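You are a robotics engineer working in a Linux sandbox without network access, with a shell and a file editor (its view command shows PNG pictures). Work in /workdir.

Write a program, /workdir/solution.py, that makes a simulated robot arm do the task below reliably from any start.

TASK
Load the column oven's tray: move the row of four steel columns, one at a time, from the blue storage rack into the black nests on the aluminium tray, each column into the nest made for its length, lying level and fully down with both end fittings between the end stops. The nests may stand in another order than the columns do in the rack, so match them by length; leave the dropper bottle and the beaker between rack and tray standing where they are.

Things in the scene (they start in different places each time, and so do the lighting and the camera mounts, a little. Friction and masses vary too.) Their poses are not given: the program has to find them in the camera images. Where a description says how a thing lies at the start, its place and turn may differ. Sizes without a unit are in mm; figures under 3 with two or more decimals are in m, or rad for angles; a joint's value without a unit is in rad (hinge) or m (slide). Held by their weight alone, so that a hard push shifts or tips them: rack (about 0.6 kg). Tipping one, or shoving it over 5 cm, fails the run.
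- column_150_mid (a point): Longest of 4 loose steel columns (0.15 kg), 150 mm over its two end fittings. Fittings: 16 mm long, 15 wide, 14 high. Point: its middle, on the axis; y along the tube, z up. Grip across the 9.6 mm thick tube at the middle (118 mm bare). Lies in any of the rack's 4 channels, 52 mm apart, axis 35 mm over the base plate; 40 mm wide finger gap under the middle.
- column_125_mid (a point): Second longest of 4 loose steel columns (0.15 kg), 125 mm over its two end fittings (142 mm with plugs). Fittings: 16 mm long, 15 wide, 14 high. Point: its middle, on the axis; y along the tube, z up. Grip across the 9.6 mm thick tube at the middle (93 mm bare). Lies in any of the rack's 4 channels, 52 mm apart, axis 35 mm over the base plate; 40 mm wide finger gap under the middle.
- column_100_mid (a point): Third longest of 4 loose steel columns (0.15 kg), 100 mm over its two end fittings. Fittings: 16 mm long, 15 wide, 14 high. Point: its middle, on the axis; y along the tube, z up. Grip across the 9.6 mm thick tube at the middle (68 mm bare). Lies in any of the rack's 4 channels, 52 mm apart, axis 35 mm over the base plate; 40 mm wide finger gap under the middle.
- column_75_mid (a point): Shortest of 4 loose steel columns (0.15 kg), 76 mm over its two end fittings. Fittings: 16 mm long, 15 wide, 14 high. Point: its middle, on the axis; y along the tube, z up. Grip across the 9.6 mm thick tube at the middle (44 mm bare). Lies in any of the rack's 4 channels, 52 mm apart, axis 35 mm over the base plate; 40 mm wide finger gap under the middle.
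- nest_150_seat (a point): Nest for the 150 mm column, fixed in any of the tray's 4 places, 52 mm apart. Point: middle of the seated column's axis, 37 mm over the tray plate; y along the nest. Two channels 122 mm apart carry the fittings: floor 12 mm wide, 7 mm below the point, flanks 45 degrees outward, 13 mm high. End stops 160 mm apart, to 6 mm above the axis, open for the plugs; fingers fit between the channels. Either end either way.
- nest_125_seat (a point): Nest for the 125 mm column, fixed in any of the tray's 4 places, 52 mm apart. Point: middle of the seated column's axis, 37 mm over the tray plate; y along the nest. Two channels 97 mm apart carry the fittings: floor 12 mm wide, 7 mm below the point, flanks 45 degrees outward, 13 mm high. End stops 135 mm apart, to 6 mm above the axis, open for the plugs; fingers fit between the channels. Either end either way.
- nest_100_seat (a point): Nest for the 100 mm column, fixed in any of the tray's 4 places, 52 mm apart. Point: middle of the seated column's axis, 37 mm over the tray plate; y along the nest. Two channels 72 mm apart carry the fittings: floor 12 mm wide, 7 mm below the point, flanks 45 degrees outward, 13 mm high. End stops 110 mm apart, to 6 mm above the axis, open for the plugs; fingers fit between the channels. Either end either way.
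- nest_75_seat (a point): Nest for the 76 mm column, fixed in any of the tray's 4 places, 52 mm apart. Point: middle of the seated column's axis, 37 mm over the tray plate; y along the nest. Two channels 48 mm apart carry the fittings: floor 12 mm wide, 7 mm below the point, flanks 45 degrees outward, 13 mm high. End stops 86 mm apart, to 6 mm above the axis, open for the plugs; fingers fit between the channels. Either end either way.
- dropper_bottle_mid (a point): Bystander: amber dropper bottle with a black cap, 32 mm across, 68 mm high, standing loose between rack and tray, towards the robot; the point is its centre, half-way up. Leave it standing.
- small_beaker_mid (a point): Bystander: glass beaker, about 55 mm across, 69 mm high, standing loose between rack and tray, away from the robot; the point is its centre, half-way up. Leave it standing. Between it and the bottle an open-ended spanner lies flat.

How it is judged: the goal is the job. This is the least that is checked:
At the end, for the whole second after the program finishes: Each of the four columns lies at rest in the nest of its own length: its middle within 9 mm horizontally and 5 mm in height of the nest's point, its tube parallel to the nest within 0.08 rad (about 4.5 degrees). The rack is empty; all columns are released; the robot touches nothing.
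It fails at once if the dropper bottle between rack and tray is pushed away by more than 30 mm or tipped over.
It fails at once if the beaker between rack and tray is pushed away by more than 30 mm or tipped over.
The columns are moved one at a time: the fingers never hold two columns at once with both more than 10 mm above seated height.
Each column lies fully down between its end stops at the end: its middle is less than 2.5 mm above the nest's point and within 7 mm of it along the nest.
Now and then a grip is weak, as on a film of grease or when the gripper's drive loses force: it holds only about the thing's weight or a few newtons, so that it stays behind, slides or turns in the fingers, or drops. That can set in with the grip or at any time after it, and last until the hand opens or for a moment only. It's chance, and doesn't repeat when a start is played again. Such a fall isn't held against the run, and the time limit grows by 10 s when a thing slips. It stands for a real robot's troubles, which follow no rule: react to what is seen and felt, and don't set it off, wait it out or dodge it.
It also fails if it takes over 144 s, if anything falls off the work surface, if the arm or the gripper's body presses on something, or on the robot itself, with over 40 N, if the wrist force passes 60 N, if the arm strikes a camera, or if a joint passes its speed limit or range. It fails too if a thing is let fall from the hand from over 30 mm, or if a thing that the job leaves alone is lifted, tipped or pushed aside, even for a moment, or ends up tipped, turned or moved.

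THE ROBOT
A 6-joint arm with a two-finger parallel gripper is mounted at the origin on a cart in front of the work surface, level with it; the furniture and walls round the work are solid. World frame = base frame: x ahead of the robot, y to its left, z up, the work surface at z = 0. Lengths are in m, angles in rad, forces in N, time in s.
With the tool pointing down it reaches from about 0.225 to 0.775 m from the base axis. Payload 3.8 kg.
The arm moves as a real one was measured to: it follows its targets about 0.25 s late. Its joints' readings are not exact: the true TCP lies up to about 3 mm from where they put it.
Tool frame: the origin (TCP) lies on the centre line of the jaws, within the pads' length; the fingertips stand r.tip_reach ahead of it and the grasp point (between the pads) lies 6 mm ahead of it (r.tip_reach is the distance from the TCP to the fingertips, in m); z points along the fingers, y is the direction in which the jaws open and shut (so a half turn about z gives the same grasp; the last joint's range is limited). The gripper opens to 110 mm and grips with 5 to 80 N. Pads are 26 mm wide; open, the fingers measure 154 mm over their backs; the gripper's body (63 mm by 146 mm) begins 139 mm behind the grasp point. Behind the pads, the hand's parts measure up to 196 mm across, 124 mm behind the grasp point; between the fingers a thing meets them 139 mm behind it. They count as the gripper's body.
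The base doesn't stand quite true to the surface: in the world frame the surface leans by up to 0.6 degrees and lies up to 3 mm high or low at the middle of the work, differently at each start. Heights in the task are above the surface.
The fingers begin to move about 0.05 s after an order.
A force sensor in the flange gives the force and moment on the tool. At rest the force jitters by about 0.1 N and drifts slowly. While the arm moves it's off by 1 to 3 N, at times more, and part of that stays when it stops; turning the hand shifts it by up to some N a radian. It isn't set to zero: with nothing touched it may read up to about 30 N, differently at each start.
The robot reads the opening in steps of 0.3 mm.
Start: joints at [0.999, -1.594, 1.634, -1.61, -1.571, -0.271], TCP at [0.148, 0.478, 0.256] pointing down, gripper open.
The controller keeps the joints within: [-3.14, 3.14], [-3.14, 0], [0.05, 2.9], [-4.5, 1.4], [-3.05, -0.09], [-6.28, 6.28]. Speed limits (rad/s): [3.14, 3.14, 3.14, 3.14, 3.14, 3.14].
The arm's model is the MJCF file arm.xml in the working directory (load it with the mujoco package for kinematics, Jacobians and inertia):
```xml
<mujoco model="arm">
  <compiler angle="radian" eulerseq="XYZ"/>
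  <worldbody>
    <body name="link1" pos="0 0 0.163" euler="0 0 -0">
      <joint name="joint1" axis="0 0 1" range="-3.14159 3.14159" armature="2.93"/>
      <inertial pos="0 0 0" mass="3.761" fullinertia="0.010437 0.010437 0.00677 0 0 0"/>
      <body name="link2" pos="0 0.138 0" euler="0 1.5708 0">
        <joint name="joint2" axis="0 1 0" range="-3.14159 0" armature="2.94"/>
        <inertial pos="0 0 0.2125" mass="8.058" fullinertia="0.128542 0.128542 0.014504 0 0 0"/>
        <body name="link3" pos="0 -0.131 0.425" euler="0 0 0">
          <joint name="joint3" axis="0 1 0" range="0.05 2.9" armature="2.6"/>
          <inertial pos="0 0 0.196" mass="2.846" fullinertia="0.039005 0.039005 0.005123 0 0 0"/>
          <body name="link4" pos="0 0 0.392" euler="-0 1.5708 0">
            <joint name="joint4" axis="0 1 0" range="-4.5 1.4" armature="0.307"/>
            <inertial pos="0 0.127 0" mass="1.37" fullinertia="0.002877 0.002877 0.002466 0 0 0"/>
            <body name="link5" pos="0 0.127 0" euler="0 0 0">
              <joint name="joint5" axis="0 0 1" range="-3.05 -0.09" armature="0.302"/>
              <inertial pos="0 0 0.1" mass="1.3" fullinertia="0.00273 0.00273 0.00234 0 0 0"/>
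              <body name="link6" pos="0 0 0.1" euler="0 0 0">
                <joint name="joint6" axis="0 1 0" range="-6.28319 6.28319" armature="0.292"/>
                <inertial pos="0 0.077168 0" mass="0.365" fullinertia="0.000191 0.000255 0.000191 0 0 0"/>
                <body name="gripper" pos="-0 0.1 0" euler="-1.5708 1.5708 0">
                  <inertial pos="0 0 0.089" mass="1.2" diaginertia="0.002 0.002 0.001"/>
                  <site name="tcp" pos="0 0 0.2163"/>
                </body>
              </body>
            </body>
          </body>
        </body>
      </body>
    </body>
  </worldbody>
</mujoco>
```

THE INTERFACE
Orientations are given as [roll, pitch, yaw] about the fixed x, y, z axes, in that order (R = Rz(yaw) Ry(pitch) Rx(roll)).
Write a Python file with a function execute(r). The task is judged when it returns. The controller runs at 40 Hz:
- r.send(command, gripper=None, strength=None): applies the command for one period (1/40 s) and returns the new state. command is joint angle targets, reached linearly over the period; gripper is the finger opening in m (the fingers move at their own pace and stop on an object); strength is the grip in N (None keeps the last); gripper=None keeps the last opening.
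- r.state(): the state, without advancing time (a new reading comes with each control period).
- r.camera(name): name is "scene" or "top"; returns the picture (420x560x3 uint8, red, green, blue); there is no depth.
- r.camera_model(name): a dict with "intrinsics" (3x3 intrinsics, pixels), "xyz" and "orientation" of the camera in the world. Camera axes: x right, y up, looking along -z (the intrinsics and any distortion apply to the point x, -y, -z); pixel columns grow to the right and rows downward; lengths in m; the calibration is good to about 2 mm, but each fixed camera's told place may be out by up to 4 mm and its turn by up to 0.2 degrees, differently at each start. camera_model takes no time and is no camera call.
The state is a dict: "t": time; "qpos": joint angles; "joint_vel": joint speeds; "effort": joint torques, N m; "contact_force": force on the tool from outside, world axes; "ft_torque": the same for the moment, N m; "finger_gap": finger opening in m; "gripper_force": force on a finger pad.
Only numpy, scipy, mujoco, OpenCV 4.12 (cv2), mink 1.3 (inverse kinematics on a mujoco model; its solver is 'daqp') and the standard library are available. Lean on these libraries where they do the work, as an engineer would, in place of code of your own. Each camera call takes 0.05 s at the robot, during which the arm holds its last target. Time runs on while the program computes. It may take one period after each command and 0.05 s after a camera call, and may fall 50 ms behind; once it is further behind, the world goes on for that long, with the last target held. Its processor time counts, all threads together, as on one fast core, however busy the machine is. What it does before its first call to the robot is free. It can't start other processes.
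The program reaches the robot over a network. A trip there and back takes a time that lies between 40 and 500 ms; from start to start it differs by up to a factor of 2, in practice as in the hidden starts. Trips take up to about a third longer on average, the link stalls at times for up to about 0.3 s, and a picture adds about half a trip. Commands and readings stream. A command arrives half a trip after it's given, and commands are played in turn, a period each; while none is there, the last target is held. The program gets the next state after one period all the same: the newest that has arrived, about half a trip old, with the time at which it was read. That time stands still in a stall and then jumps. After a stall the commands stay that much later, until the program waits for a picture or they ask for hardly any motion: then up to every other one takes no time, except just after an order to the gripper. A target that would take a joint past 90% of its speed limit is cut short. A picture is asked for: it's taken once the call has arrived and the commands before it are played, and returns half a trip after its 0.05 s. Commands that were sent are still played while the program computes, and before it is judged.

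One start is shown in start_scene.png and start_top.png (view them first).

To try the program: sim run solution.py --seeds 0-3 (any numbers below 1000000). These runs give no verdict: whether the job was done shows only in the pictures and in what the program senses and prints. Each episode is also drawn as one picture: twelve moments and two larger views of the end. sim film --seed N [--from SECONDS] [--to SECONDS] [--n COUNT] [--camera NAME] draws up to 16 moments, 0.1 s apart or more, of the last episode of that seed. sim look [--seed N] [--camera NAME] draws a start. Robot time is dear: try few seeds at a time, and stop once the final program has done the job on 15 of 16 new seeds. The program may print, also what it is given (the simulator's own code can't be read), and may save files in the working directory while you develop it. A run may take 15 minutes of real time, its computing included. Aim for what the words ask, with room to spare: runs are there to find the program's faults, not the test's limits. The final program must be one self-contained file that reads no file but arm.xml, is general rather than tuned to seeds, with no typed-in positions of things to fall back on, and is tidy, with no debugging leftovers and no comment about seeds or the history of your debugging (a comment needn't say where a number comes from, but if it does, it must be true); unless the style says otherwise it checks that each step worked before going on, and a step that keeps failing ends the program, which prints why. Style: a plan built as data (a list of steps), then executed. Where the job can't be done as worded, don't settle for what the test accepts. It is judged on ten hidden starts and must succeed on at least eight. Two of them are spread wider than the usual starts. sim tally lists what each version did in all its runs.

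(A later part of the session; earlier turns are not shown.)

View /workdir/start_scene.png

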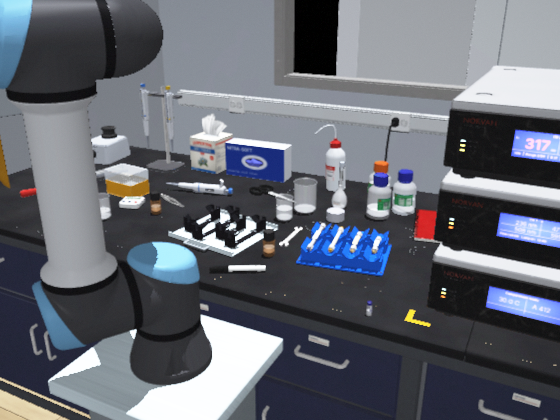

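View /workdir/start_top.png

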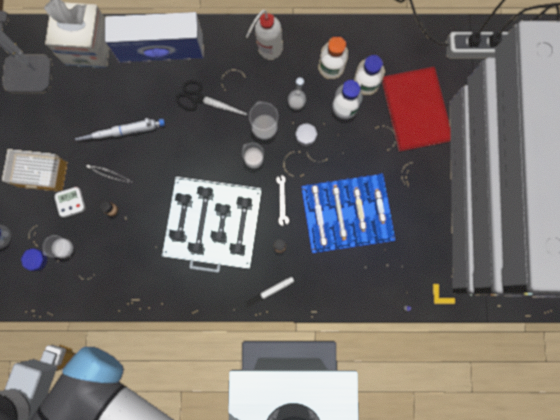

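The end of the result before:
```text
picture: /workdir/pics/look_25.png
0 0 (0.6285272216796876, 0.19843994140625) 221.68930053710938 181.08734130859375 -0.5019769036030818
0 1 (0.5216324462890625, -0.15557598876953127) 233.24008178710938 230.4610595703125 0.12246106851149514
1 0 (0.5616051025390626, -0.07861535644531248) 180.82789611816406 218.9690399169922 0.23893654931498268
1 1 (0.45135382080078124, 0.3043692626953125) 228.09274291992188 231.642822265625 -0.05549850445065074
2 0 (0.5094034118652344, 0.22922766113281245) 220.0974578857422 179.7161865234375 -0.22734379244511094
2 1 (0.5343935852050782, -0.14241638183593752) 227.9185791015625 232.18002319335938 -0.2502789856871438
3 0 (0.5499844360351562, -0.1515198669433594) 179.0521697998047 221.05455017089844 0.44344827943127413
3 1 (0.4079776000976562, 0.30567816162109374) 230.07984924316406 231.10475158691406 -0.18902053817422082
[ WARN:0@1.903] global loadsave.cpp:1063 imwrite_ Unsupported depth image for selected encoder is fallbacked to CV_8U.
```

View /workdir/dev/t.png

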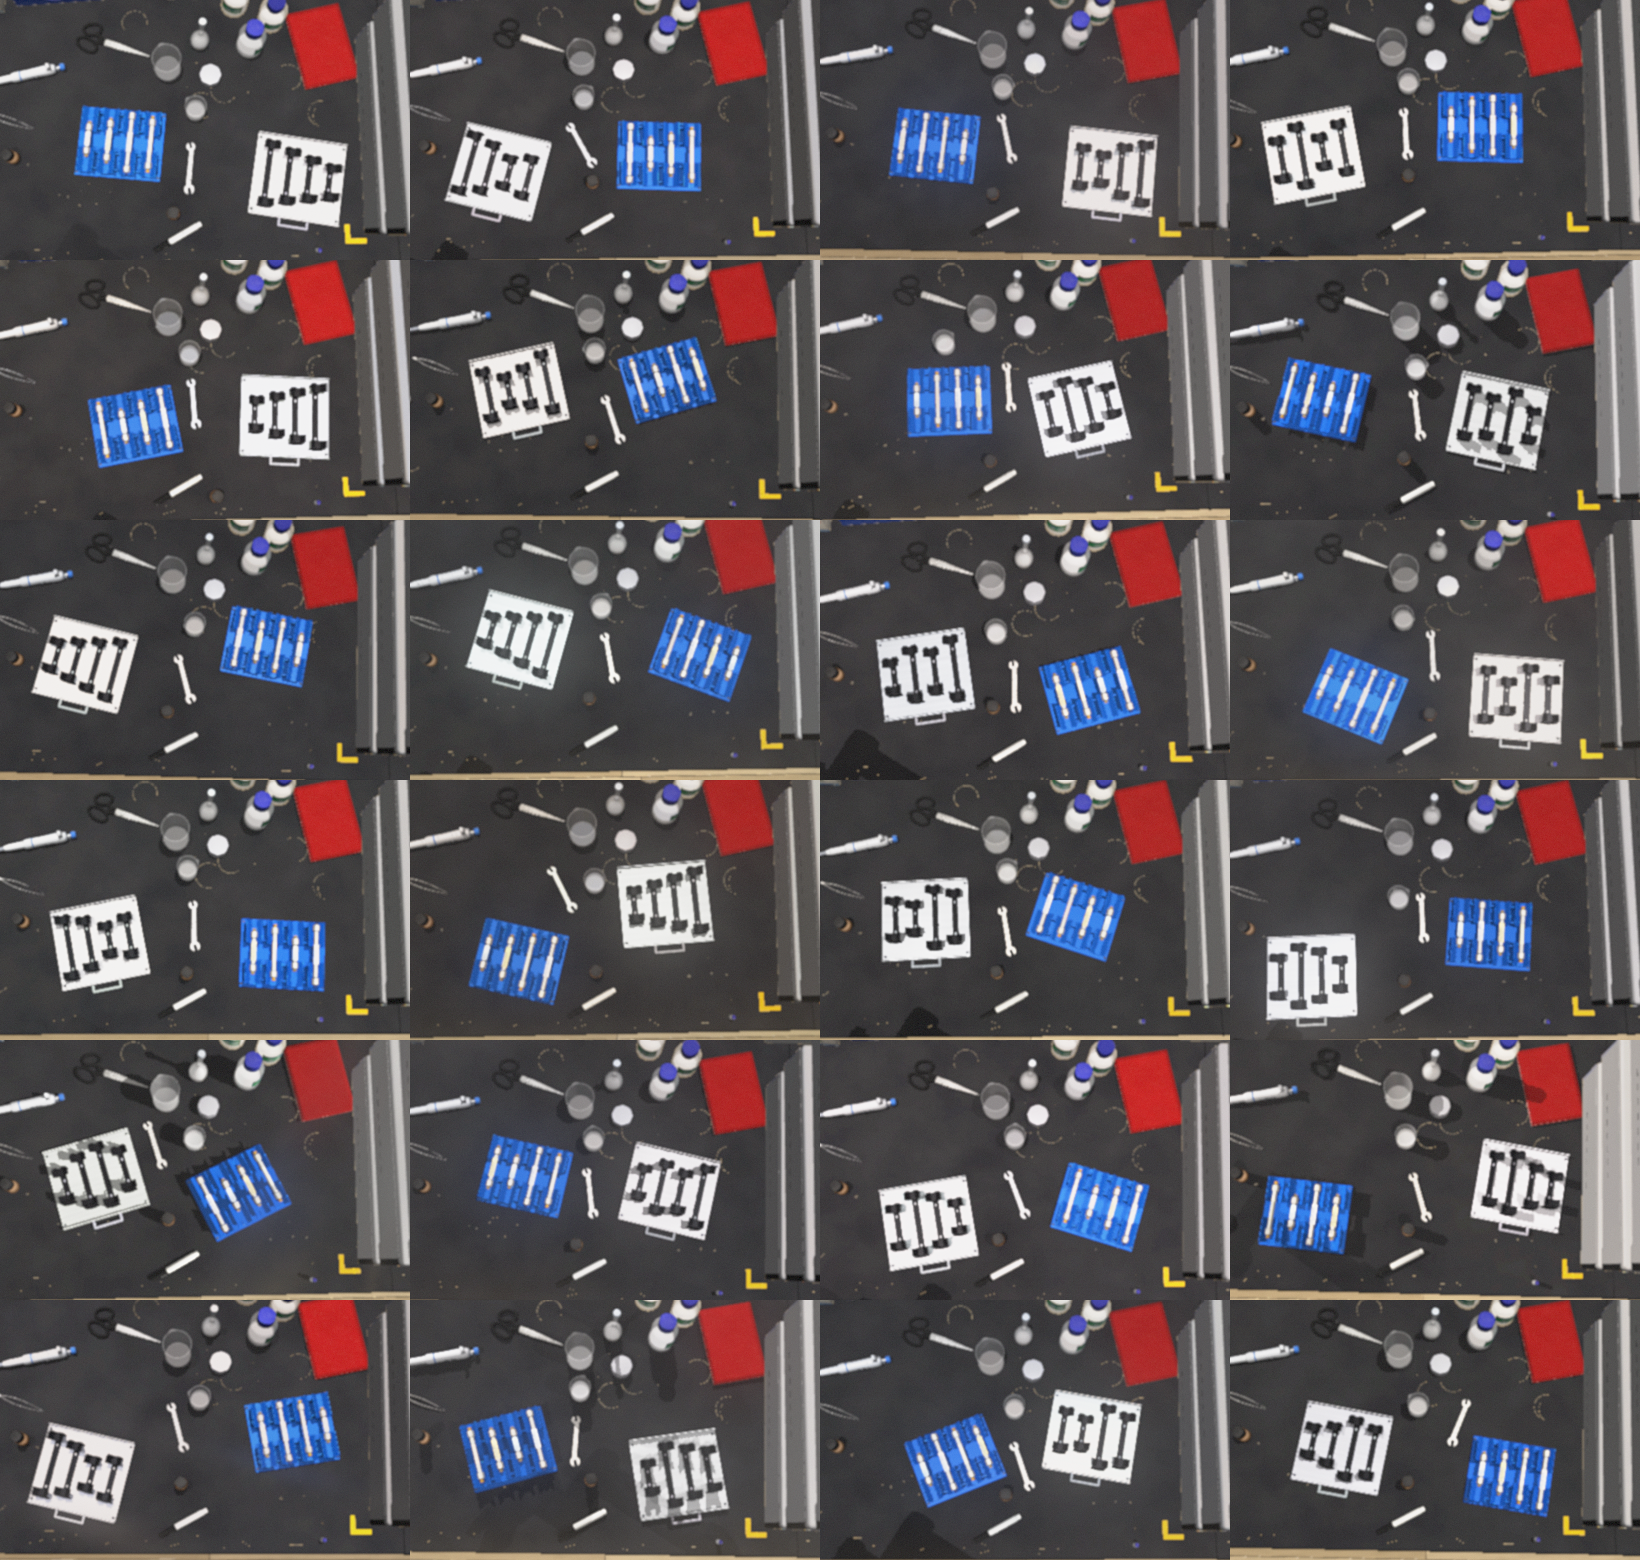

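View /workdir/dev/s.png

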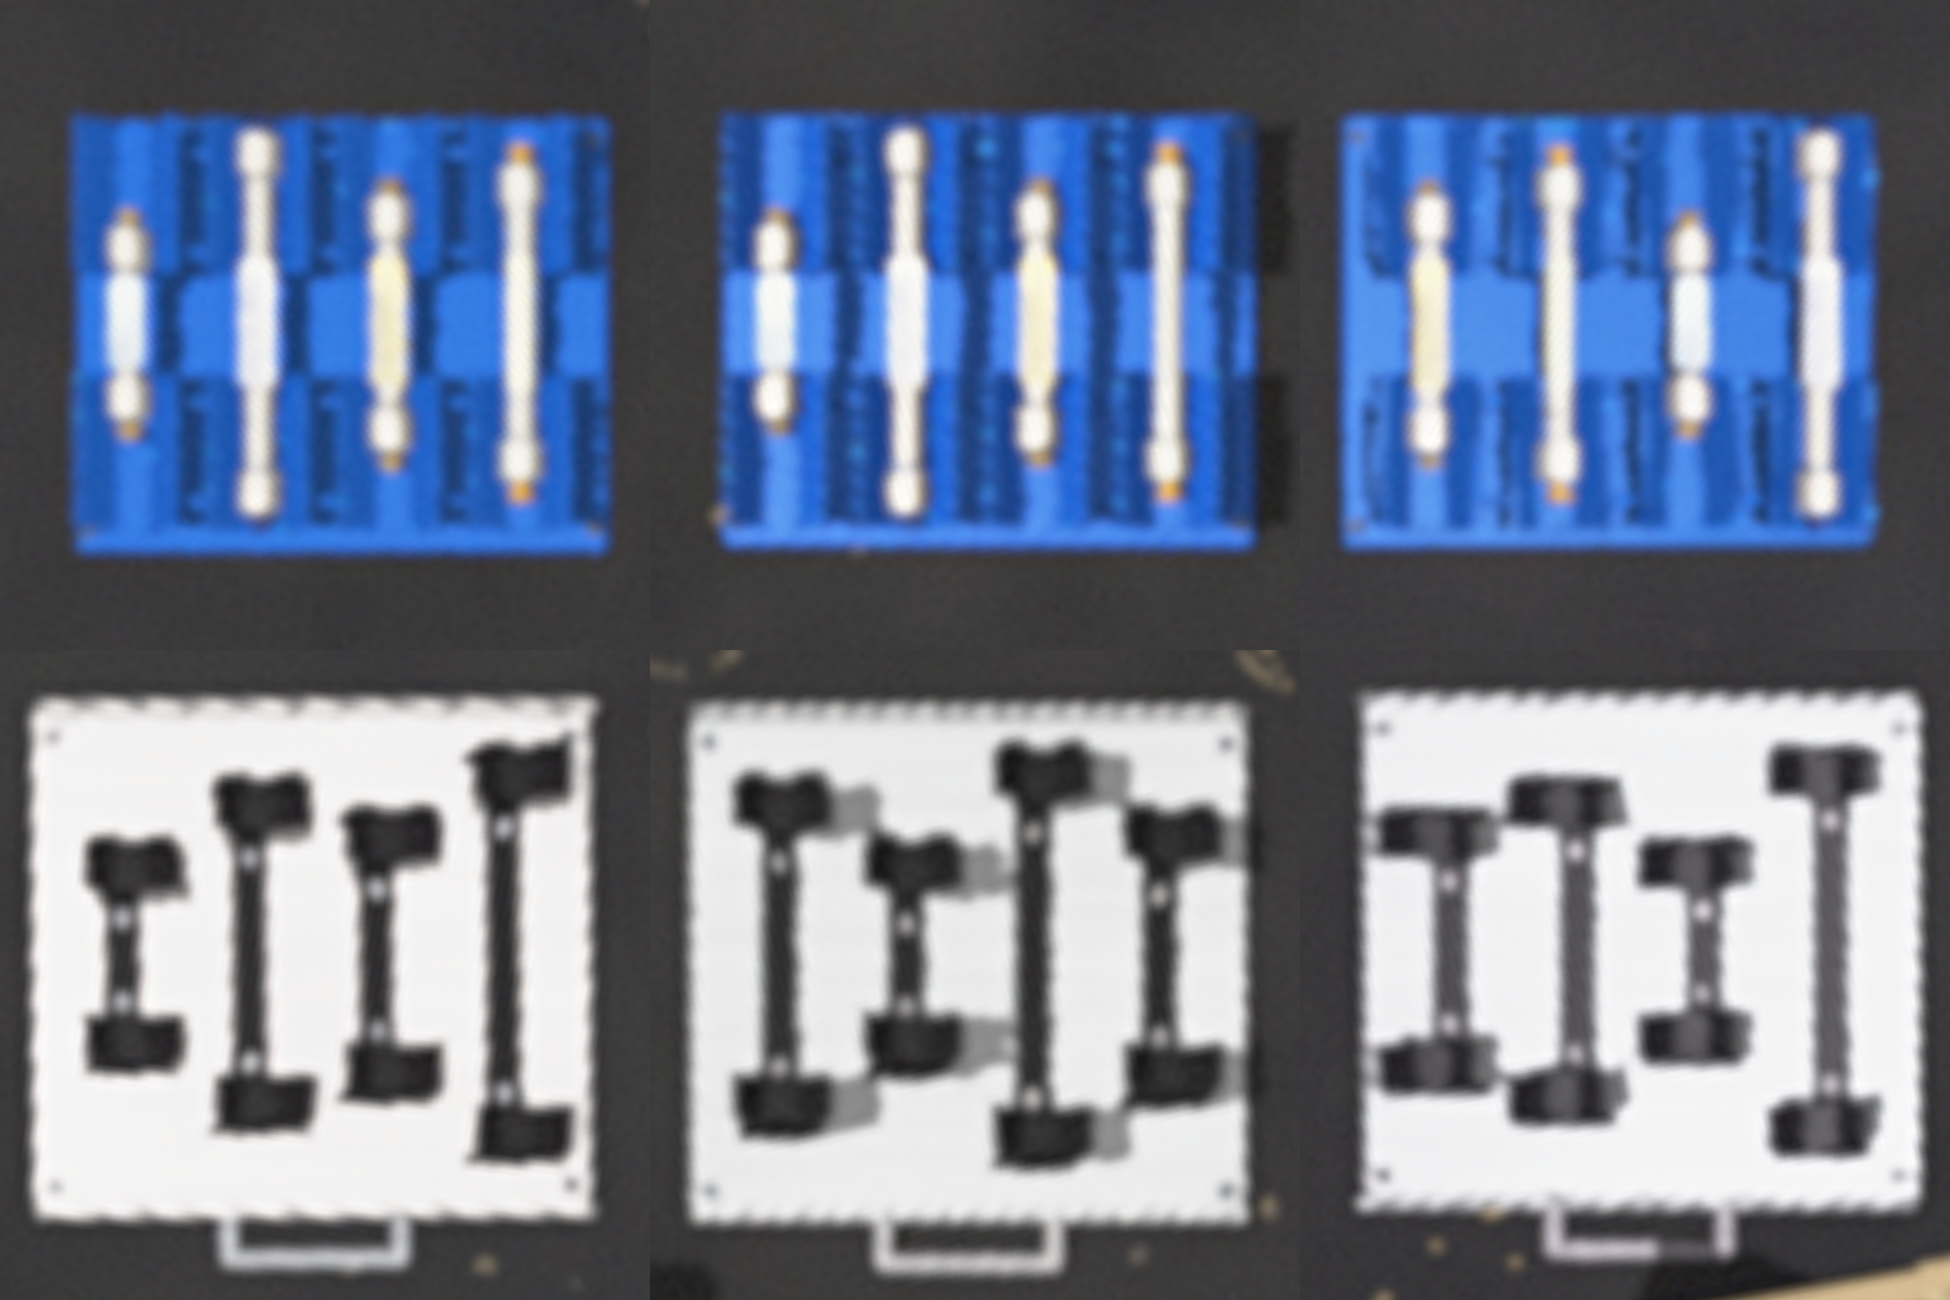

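```bash
cd /workdir; cat > exp1.py <<'E'
import numpy as np, pickle, mujoco
from scipy.spatial.transform import Rotation as Ro
M=mujoco.MjModel.from_xml_path('arm.xml'); D=mujoco.MjData(M)
def fk(q):
    D.qpos[:]=q; mujoco.mj_kinematics(M,D); mujoco.mj_comPos(M,D); return D.site_xpos[0].copy(),Ro.from_matrix(D.site_xmat[0].reshape(3,3))
def ik(q,p,R):
    J=np.zeros((6,6))
    for i in range(4):
        a,b=fk(q); mujoco.mj_jacSite(M,D,J[:3],J[3:],0); q=q+np.linalg.solve(J,np.r_[p-a,(R*b.inv()).as_rotvec()])
    return q
def execute(r):
    q=r.state()['qpos'].copy(); log=[]; pics=[]
    print(fk(q)[1].as_euler('xyz'))
    def send(**k):
        s=r.send(q,**k); log.append(np.r_[s['t'],fk(q)[0],fk(s['qpos'])[0],s['contact_force'],s['ft_torque'],s['finger_gap'],s['gripper_force']]); return s
    def hold(T,**k):
        for i in range(int(T*40)): send(**k); k={}
    def move(p,R,T):
        nonlocal q
        a,b=fk(q); w=(R*b.inv()).as_rotvec(); n=int(T*40)
        for i in range(1,n+1):
            s=i/n; s=s**3*(10-15*s+6*s*s); q=ik(q,a+(np.array(p)-a)*s,Ro.from_rotvec(w*s)*b); send()
    def snap():
        hold(.5); pics.append((r.camera('top'),r.camera('scene'),r.state()['qpos']))
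    def down(y,t=0): return Ro.from_euler('xyz',[np.pi,t,y])
    def probe(v,dist,F=4):
        nonlocal q
        hold(.8); f0=np.mean(log[-10:],0)[7:10]; a,b=fk(q); v=np.array(v)
        for i in range(int(dist/np.linalg.norm(v)*40)):
            q=ik(q,a+v*i/40,b); s=send()
            if np.linalg.norm(s['contact_force']-f0)>F: print('touch',s['t'],fk(s['qpos'])[0],fk(q)[0]); break
    y0=fk(q)[1].as_euler('xyz')[2]; fl=np.pi if abs(y0)>1.57 else 0; sg=-1 if fl else 1
    snap(); hold(.1,gripper=.03,strength=40)
    move([.5,.05,.13],down(fl,-.55*sg),2.5); snap()
    hold(.5,gripper=0); snap(); hold(.1,gripper=.03)
    yaw=-.502; c=np.array([.6285,.1984])+.001*np.array([np.cos(yaw),np.sin(yaw)])+.0272*np.array([-np.sin(yaw),np.cos(yaw)])
    move([*c,.11],down(fl+yaw),1.5); snap()
    move([*c,.08],down(fl+yaw),.6); probe([0,0,-.015],.033); hold(1); hold(1.5,gripper=0); snap()
    move([*c,.115],down(fl+yaw),1); hold(1); snap()
    move([.5,.05,.13],down(fl,-.55*sg),1.5); snap()
    yaw=.1225; c=np.array([.5216,-.1556])+.010*np.array([np.cos(yaw),np.sin(yaw)])-.079*np.array([-np.sin(yaw),np.cos(yaw)])
    move([*c,.115],down(fl+yaw),1.5); move([*c,.07],down(fl+yaw),.8); snap()
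    probe([0,0,-.005],.03); hold(1.2); hold(1,gripper=.03); move([*c,.13],down(fl+yaw),1)
    move([.25,.35,.2],down(fl+.5),2); snap()
    pickle.dump((np.array(log),pics),open('dev/e1.pkl','wb'))
E
sim run exp1.py --seeds 0
cat > dev/plot.py <<'E'
import cv2,numpy as np
def plot(t,rows,fn,W=1800,H=170):
    out=[]
    for name,Y in rows:
        Y=np.array(Y).reshape(len(t),-1); im=np.full((H,W,3),255,'u1'); lo,hi=Y.min(),Y.max()+1e-9
        for s in range(int(t[0])+1,int(t[-1])+1):
            x=int((s-t[0])/(t[-1]-t[0])*W); cv2.line(im,(x,0),(x,H),(225,)*3); cv2.putText(im,str(s),(x,H-3),0,.35,(0,0,0))
        for y,c in zip(Y.T,[(0,0,255),(0,150,0),(255,0,0)]):
            cv2.polylines(im,[np.c_[(t-t[0])/(t[-1]-t[0])*W,(hi-y)/(hi-lo)*(H-10)+5].astype('i4')],False,c)
        cv2.putText(im,f'{name} {lo:.4f}..{hi:.4f}',(5,15),0,.5,(0,0,0)); im[-1]=0; out.append(im)
    cv2.imwrite(fn,np.vstack(out))
E
cat > dev/v3.py <<'E'
import pickle,cv2,numpy as np
from plot import plot
L,P=pickle.load(open('dev/e1.pkl','rb'))
plot(L[:,0],[('z',np.minimum(L[:,[3,6]],.14)),('fxy',L[:,7:9]-L[0,7:9]),('fz',L[:,9]-L[0,9]),('fzc',np.clip(L[:,9]-L[0,9],-4,4)),('tq',np.clip(L[:,10:13]-L[0,10:13],-.2,.2)),('gap',L[:,13]),('gf',L[:,14])],'dev/s.png')
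X=[cv2.resize(np.vstack([p[0][110:300,150:390,::-1],p[1][130:300,160:400,::-1]]),None,fx=2,fy=2,interpolation=cv2.INTER_CUBIC) for p in P[1:]]
cv2.imwrite('dev/t.png',np.vstack([np.hstack(X[:4]),np.hstack(X[4:8])]))
E
python3 dev/v3.py
```

View /workdir/dev/t.png

View /workdir/dev/s.png

```text
seed 0: ran (39.88 s)
  peaks (forces smoothed over 0.04 s; joint_speed as a share of its limit): {'wrist_N': 29.04, 'joint_speed': 0.44}
  printed:
    [ 3.14158832e+00 -1.60842892e-05 -1.87158833e+00]
    touch 32.2 [ 0.54112179 -0.2327366   0.04442478] [ 0.54117838 -0.23278606  0.04125   ]
seed 0 drawn, picture: /workdir/pics/film_5_0.png
1 run
```

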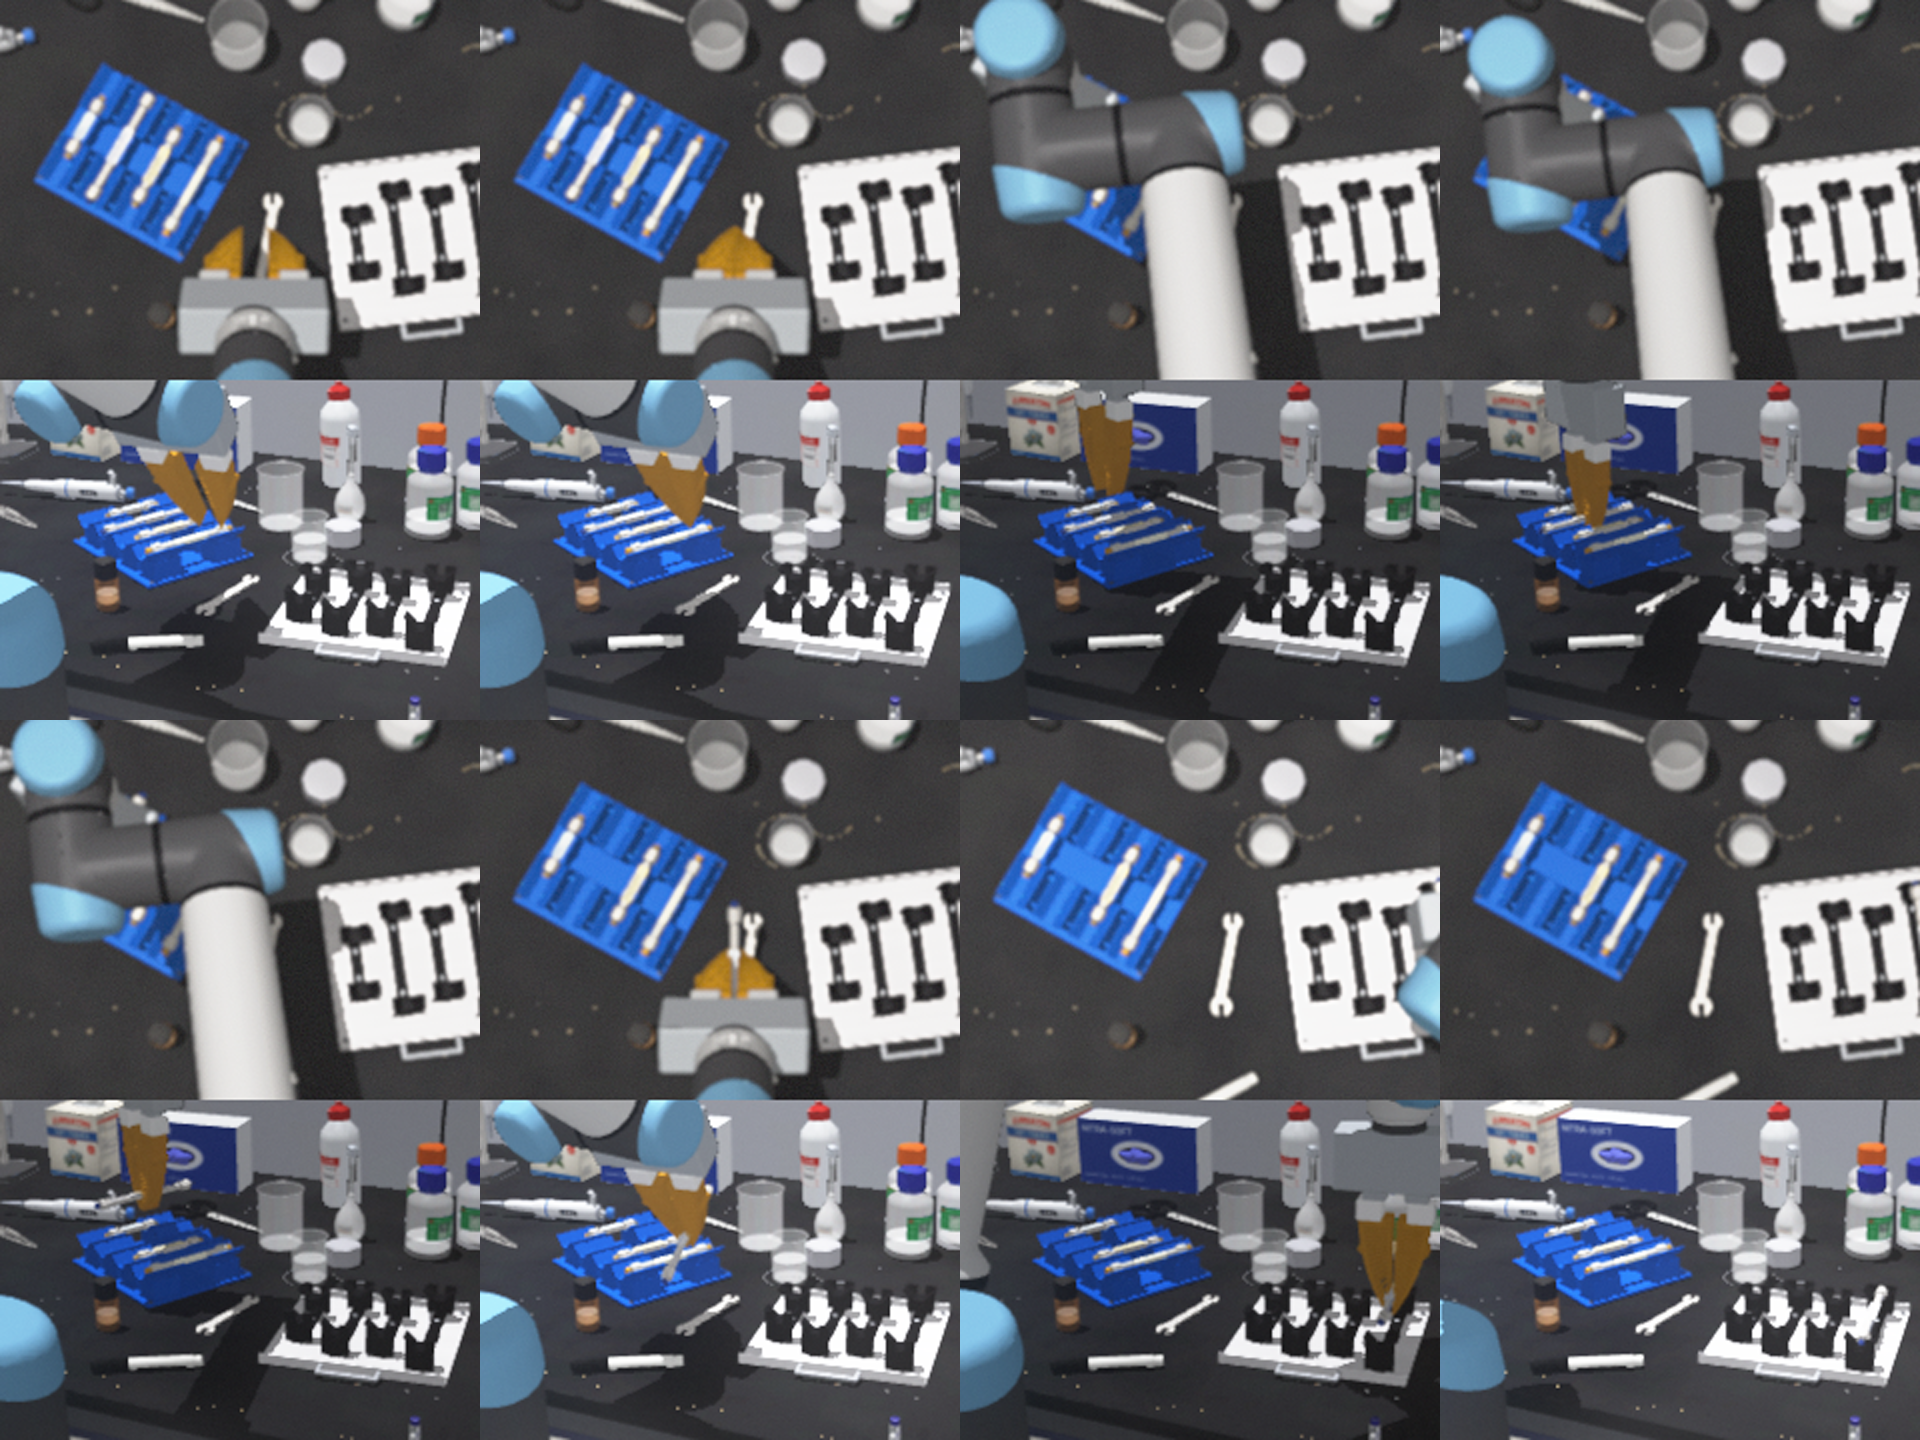

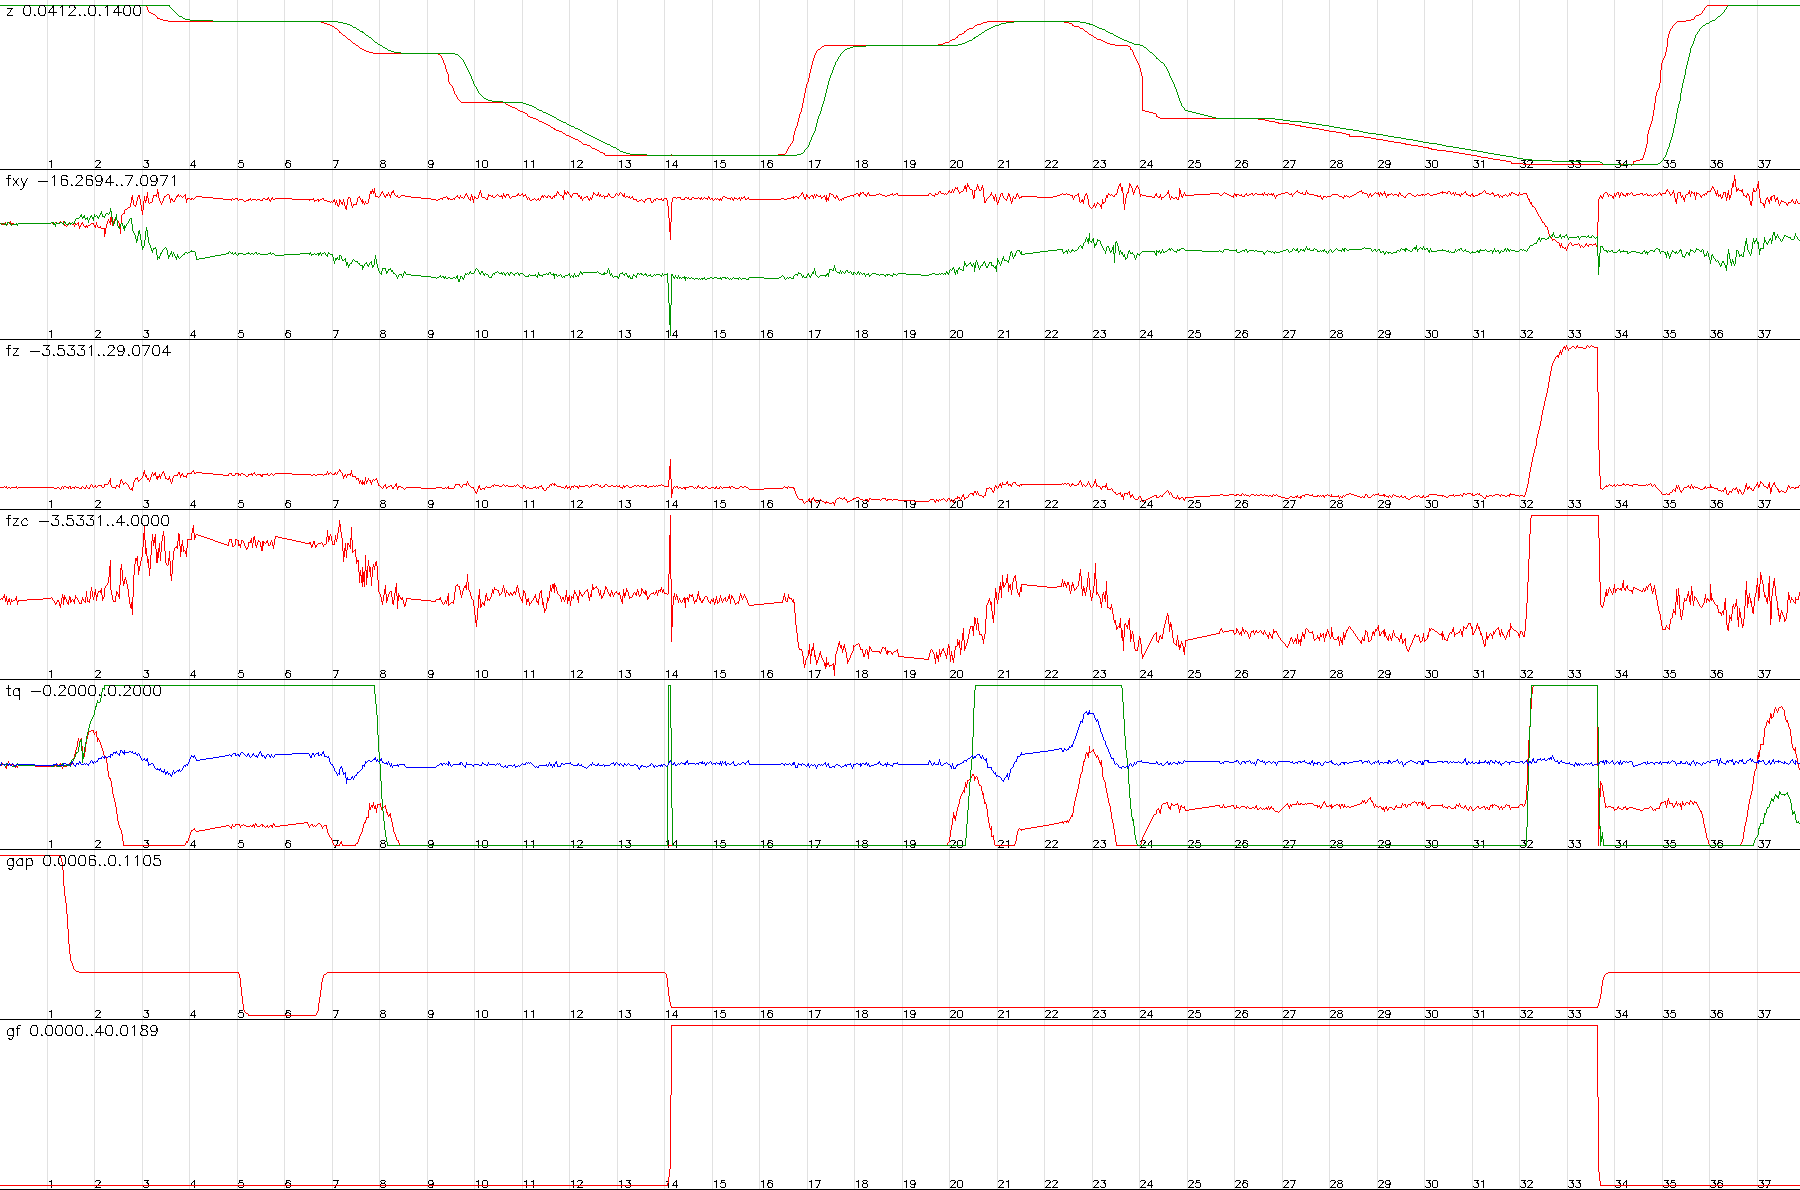

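```bash
cd /workdir; cat > dev/fit.py <<'E'
import pickle,cv2,numpy as np
from scipy.optimize import least_squares
from scipy.spatial.transform import Rotation as Ro
def proj(m,P):
    R=Ro.from_euler('xyz',m['orientation']).as_matrix(); c=(P-m['xyz'])@R*[1,-1,-1]; u=c@m['intrinsics'].T; return (u[...,:2]/u[...,2:]).astype('f4')
def rect(m,im,c,yaw,z,h,res):
    a=np.arange(-h,h,res); U,V=np.meshgrid(a,a,indexing='ij')
    P=np.stack([c[0]+U*np.cos(yaw)-V*np.sin(yaw),c[1]+U*np.sin(yaw)+V*np.cos(yaw),U*0+z],-1); p=proj(m,P)
    return cv2.remap(im,p[...,0],p[...,1],cv2.INTER_CUBIC),P
ini=[(.5316,-.1545,.122,[76,125,100,150]),(.461,.304,-.055,[150,76,125,100]),(.544,-.145,-.22,[125,76,150,100]),(.418,.304,-.17,[100,125,76,150])]
Dt=[]
for i in range(4):
    d=pickle.load(open(f'dev/s{i}.pkl','rb')); im=np.mean(d['top'],0).astype('f4'); m=d['top_m']
    w,P=rect(m,im,ini[i][:2],ini[i][2],.04,.125,.0015); w=w.min(2); wh=np.percentile(w,80); print(wh)
    Dt.append((np.clip((w/wh-.3)/.3,0,1),P[...,:2]*1e3,m['xyz']*1e3))
def box(u,v,a,b): return np.clip(.5+(a-abs(u))/3,0,1)*np.clip(.5+(b-abs(v))/3,0,1)
names='pa pb pz poff sw sz bw0 bw1 bin bout ztop'.split()
def model(i,p,s):
    pa,pb,pz,poff,sw,sz,bw0,bw1,bi,bo,zt=s; _,P,C=Dt[i]
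    def loc(z):
        Q=C[:2]+(P-C[:2])*(C[2]-z)/(C[2]-40)-p[:2]; c,n=np.cos(p[2]/100),np.sin(p[2]/100); return Q@[c,n],Q@[-n,c]
    u,v=loc(pz); out=box(u-poff,v,pa,pb); dark=0*out
    lv=[(loc(z),w) for z,w in((4,bw0),(30,bw0),(zt,bw1))]; u,v=loc(sz)
    for k,L in enumerate(ini[i][3]):
        o=78-52*k; dark=np.maximum(dark,box(u,v-o,L/2,sw))
        for (a,b),w in lv: dark=np.maximum(dark,box(abs(a)-L/2-(bo-bi)/2,b-o,(bo+bi)/2,w))
    return out*(1-dark)
x0=np.r_[np.concatenate([[a*1e3,b*1e3,c*100] for a,b,c,_ in ini]),106,116,8,0,6,6,14,18,14,8,43]
r=least_squares(lambda x:np.concatenate([(model(i,x[3*i:3*i+3],x[12:])-Dt[i][0]).ravel() for i in range(4)]),x0,max_nfev=25)
print(r.x[:12].reshape(4,3),dict(zip(names,r.x[12:].round(1))))
A=np.vstack([np.hstack([Dt[i][0] for i in range(4)]),np.hstack([.5+.5*(Dt[i][0]-model(i,r.x[3*i:3*i+3],r.x[12:])) for i in range(4)])])*255
A=cv2.cvtColor(cv2.resize(A.astype('u1'),(1800,900)),cv2.COLOR_GRAY2BGR)
L,P=pickle.load(open('dev/e1.pkl','rb')); d=pickle.load(open(f'dev/s0.pkl','rb'))
B=[rect(d['top_m'],P[-1][0],ini[0][:2],.122,.04,.12,.0004)[0][::-1,::-1,::-1],rect(d['top_m'],P[0][0],(.6,0),0,0,.6,.002)[0][::-1,::-1,::-1],cv2.resize(P[-2][1][180:280,305:405,::-1],(600,600),interpolation=cv2.INTER_CUBIC)]
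cv2.imwrite('dev/t.png',np.vstack([A,np.hstack([b[:600,:600] for b in B])]))
E
python3 dev/fit.py
```

View /workdir/dev/t.png

```text
242.09743
225.91588
234.42622
242.54079
[[ 530.92181015 -155.99700249   12.54478105]
 [ 459.86562095  305.795034     -5.1465647 ]
 [ 543.39293324 -145.95962121  -25.1245242 ]
 [ 417.00569723  304.91344634  -18.84673843]] {'pa': np.float64(107.7), 'pb': np.float64(116.0), 'pz': np.float64(0.4), 'poff': np.float64(1.4), 'sw': np.float64(5.4), 'sz': np.float64(2.5), 'bw0': np.float64(11.2), 'bw1': np.float64(18.3), 'bin': np.float64(11.2), 'bout': np.float64(6.9), 'ztop': np.float64(38.3)}
```

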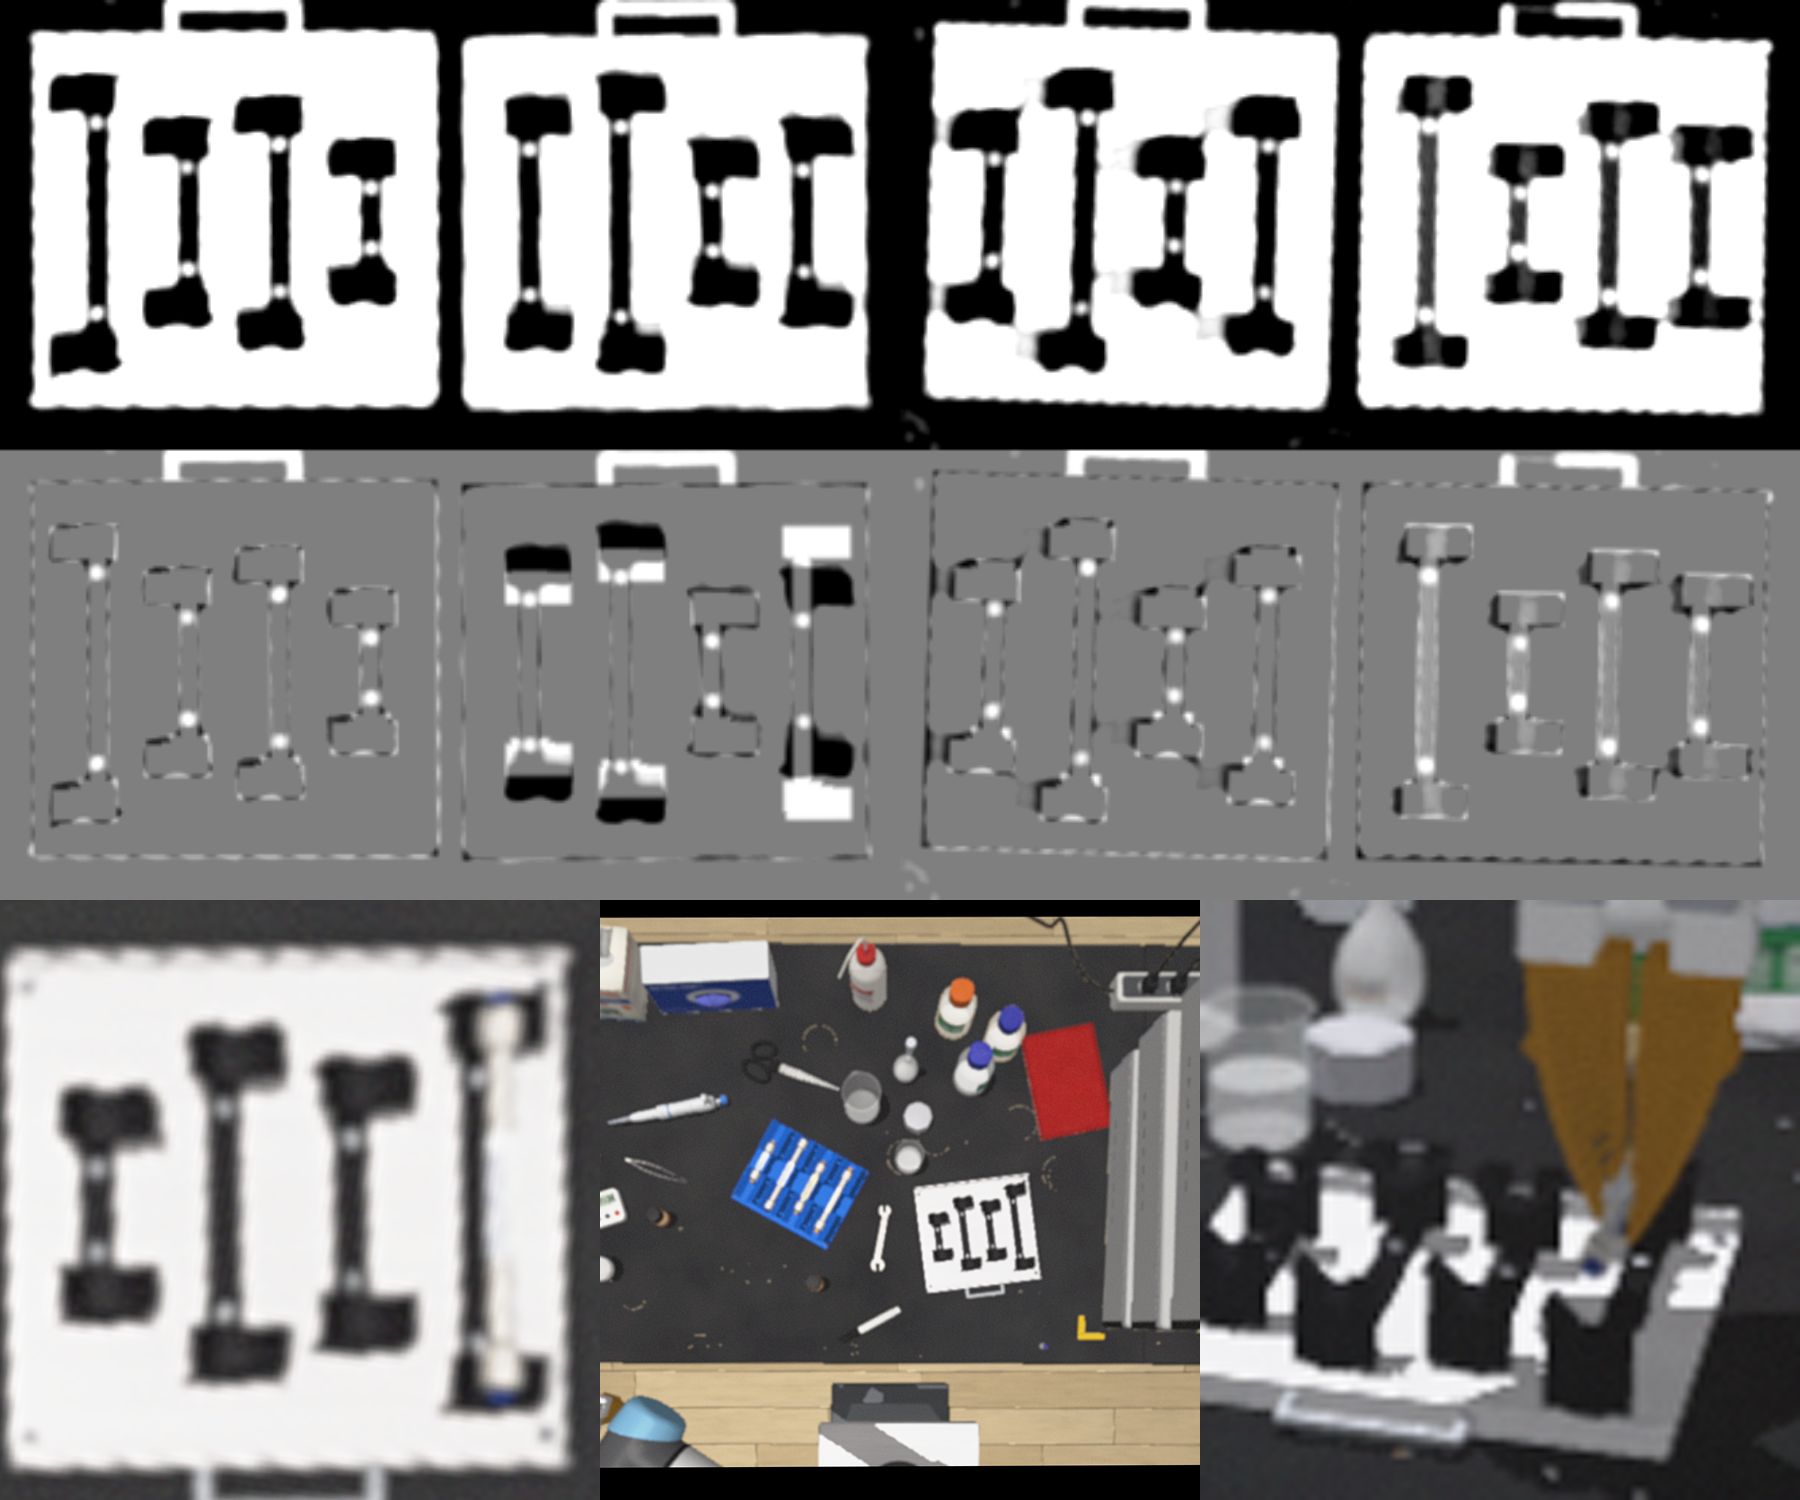

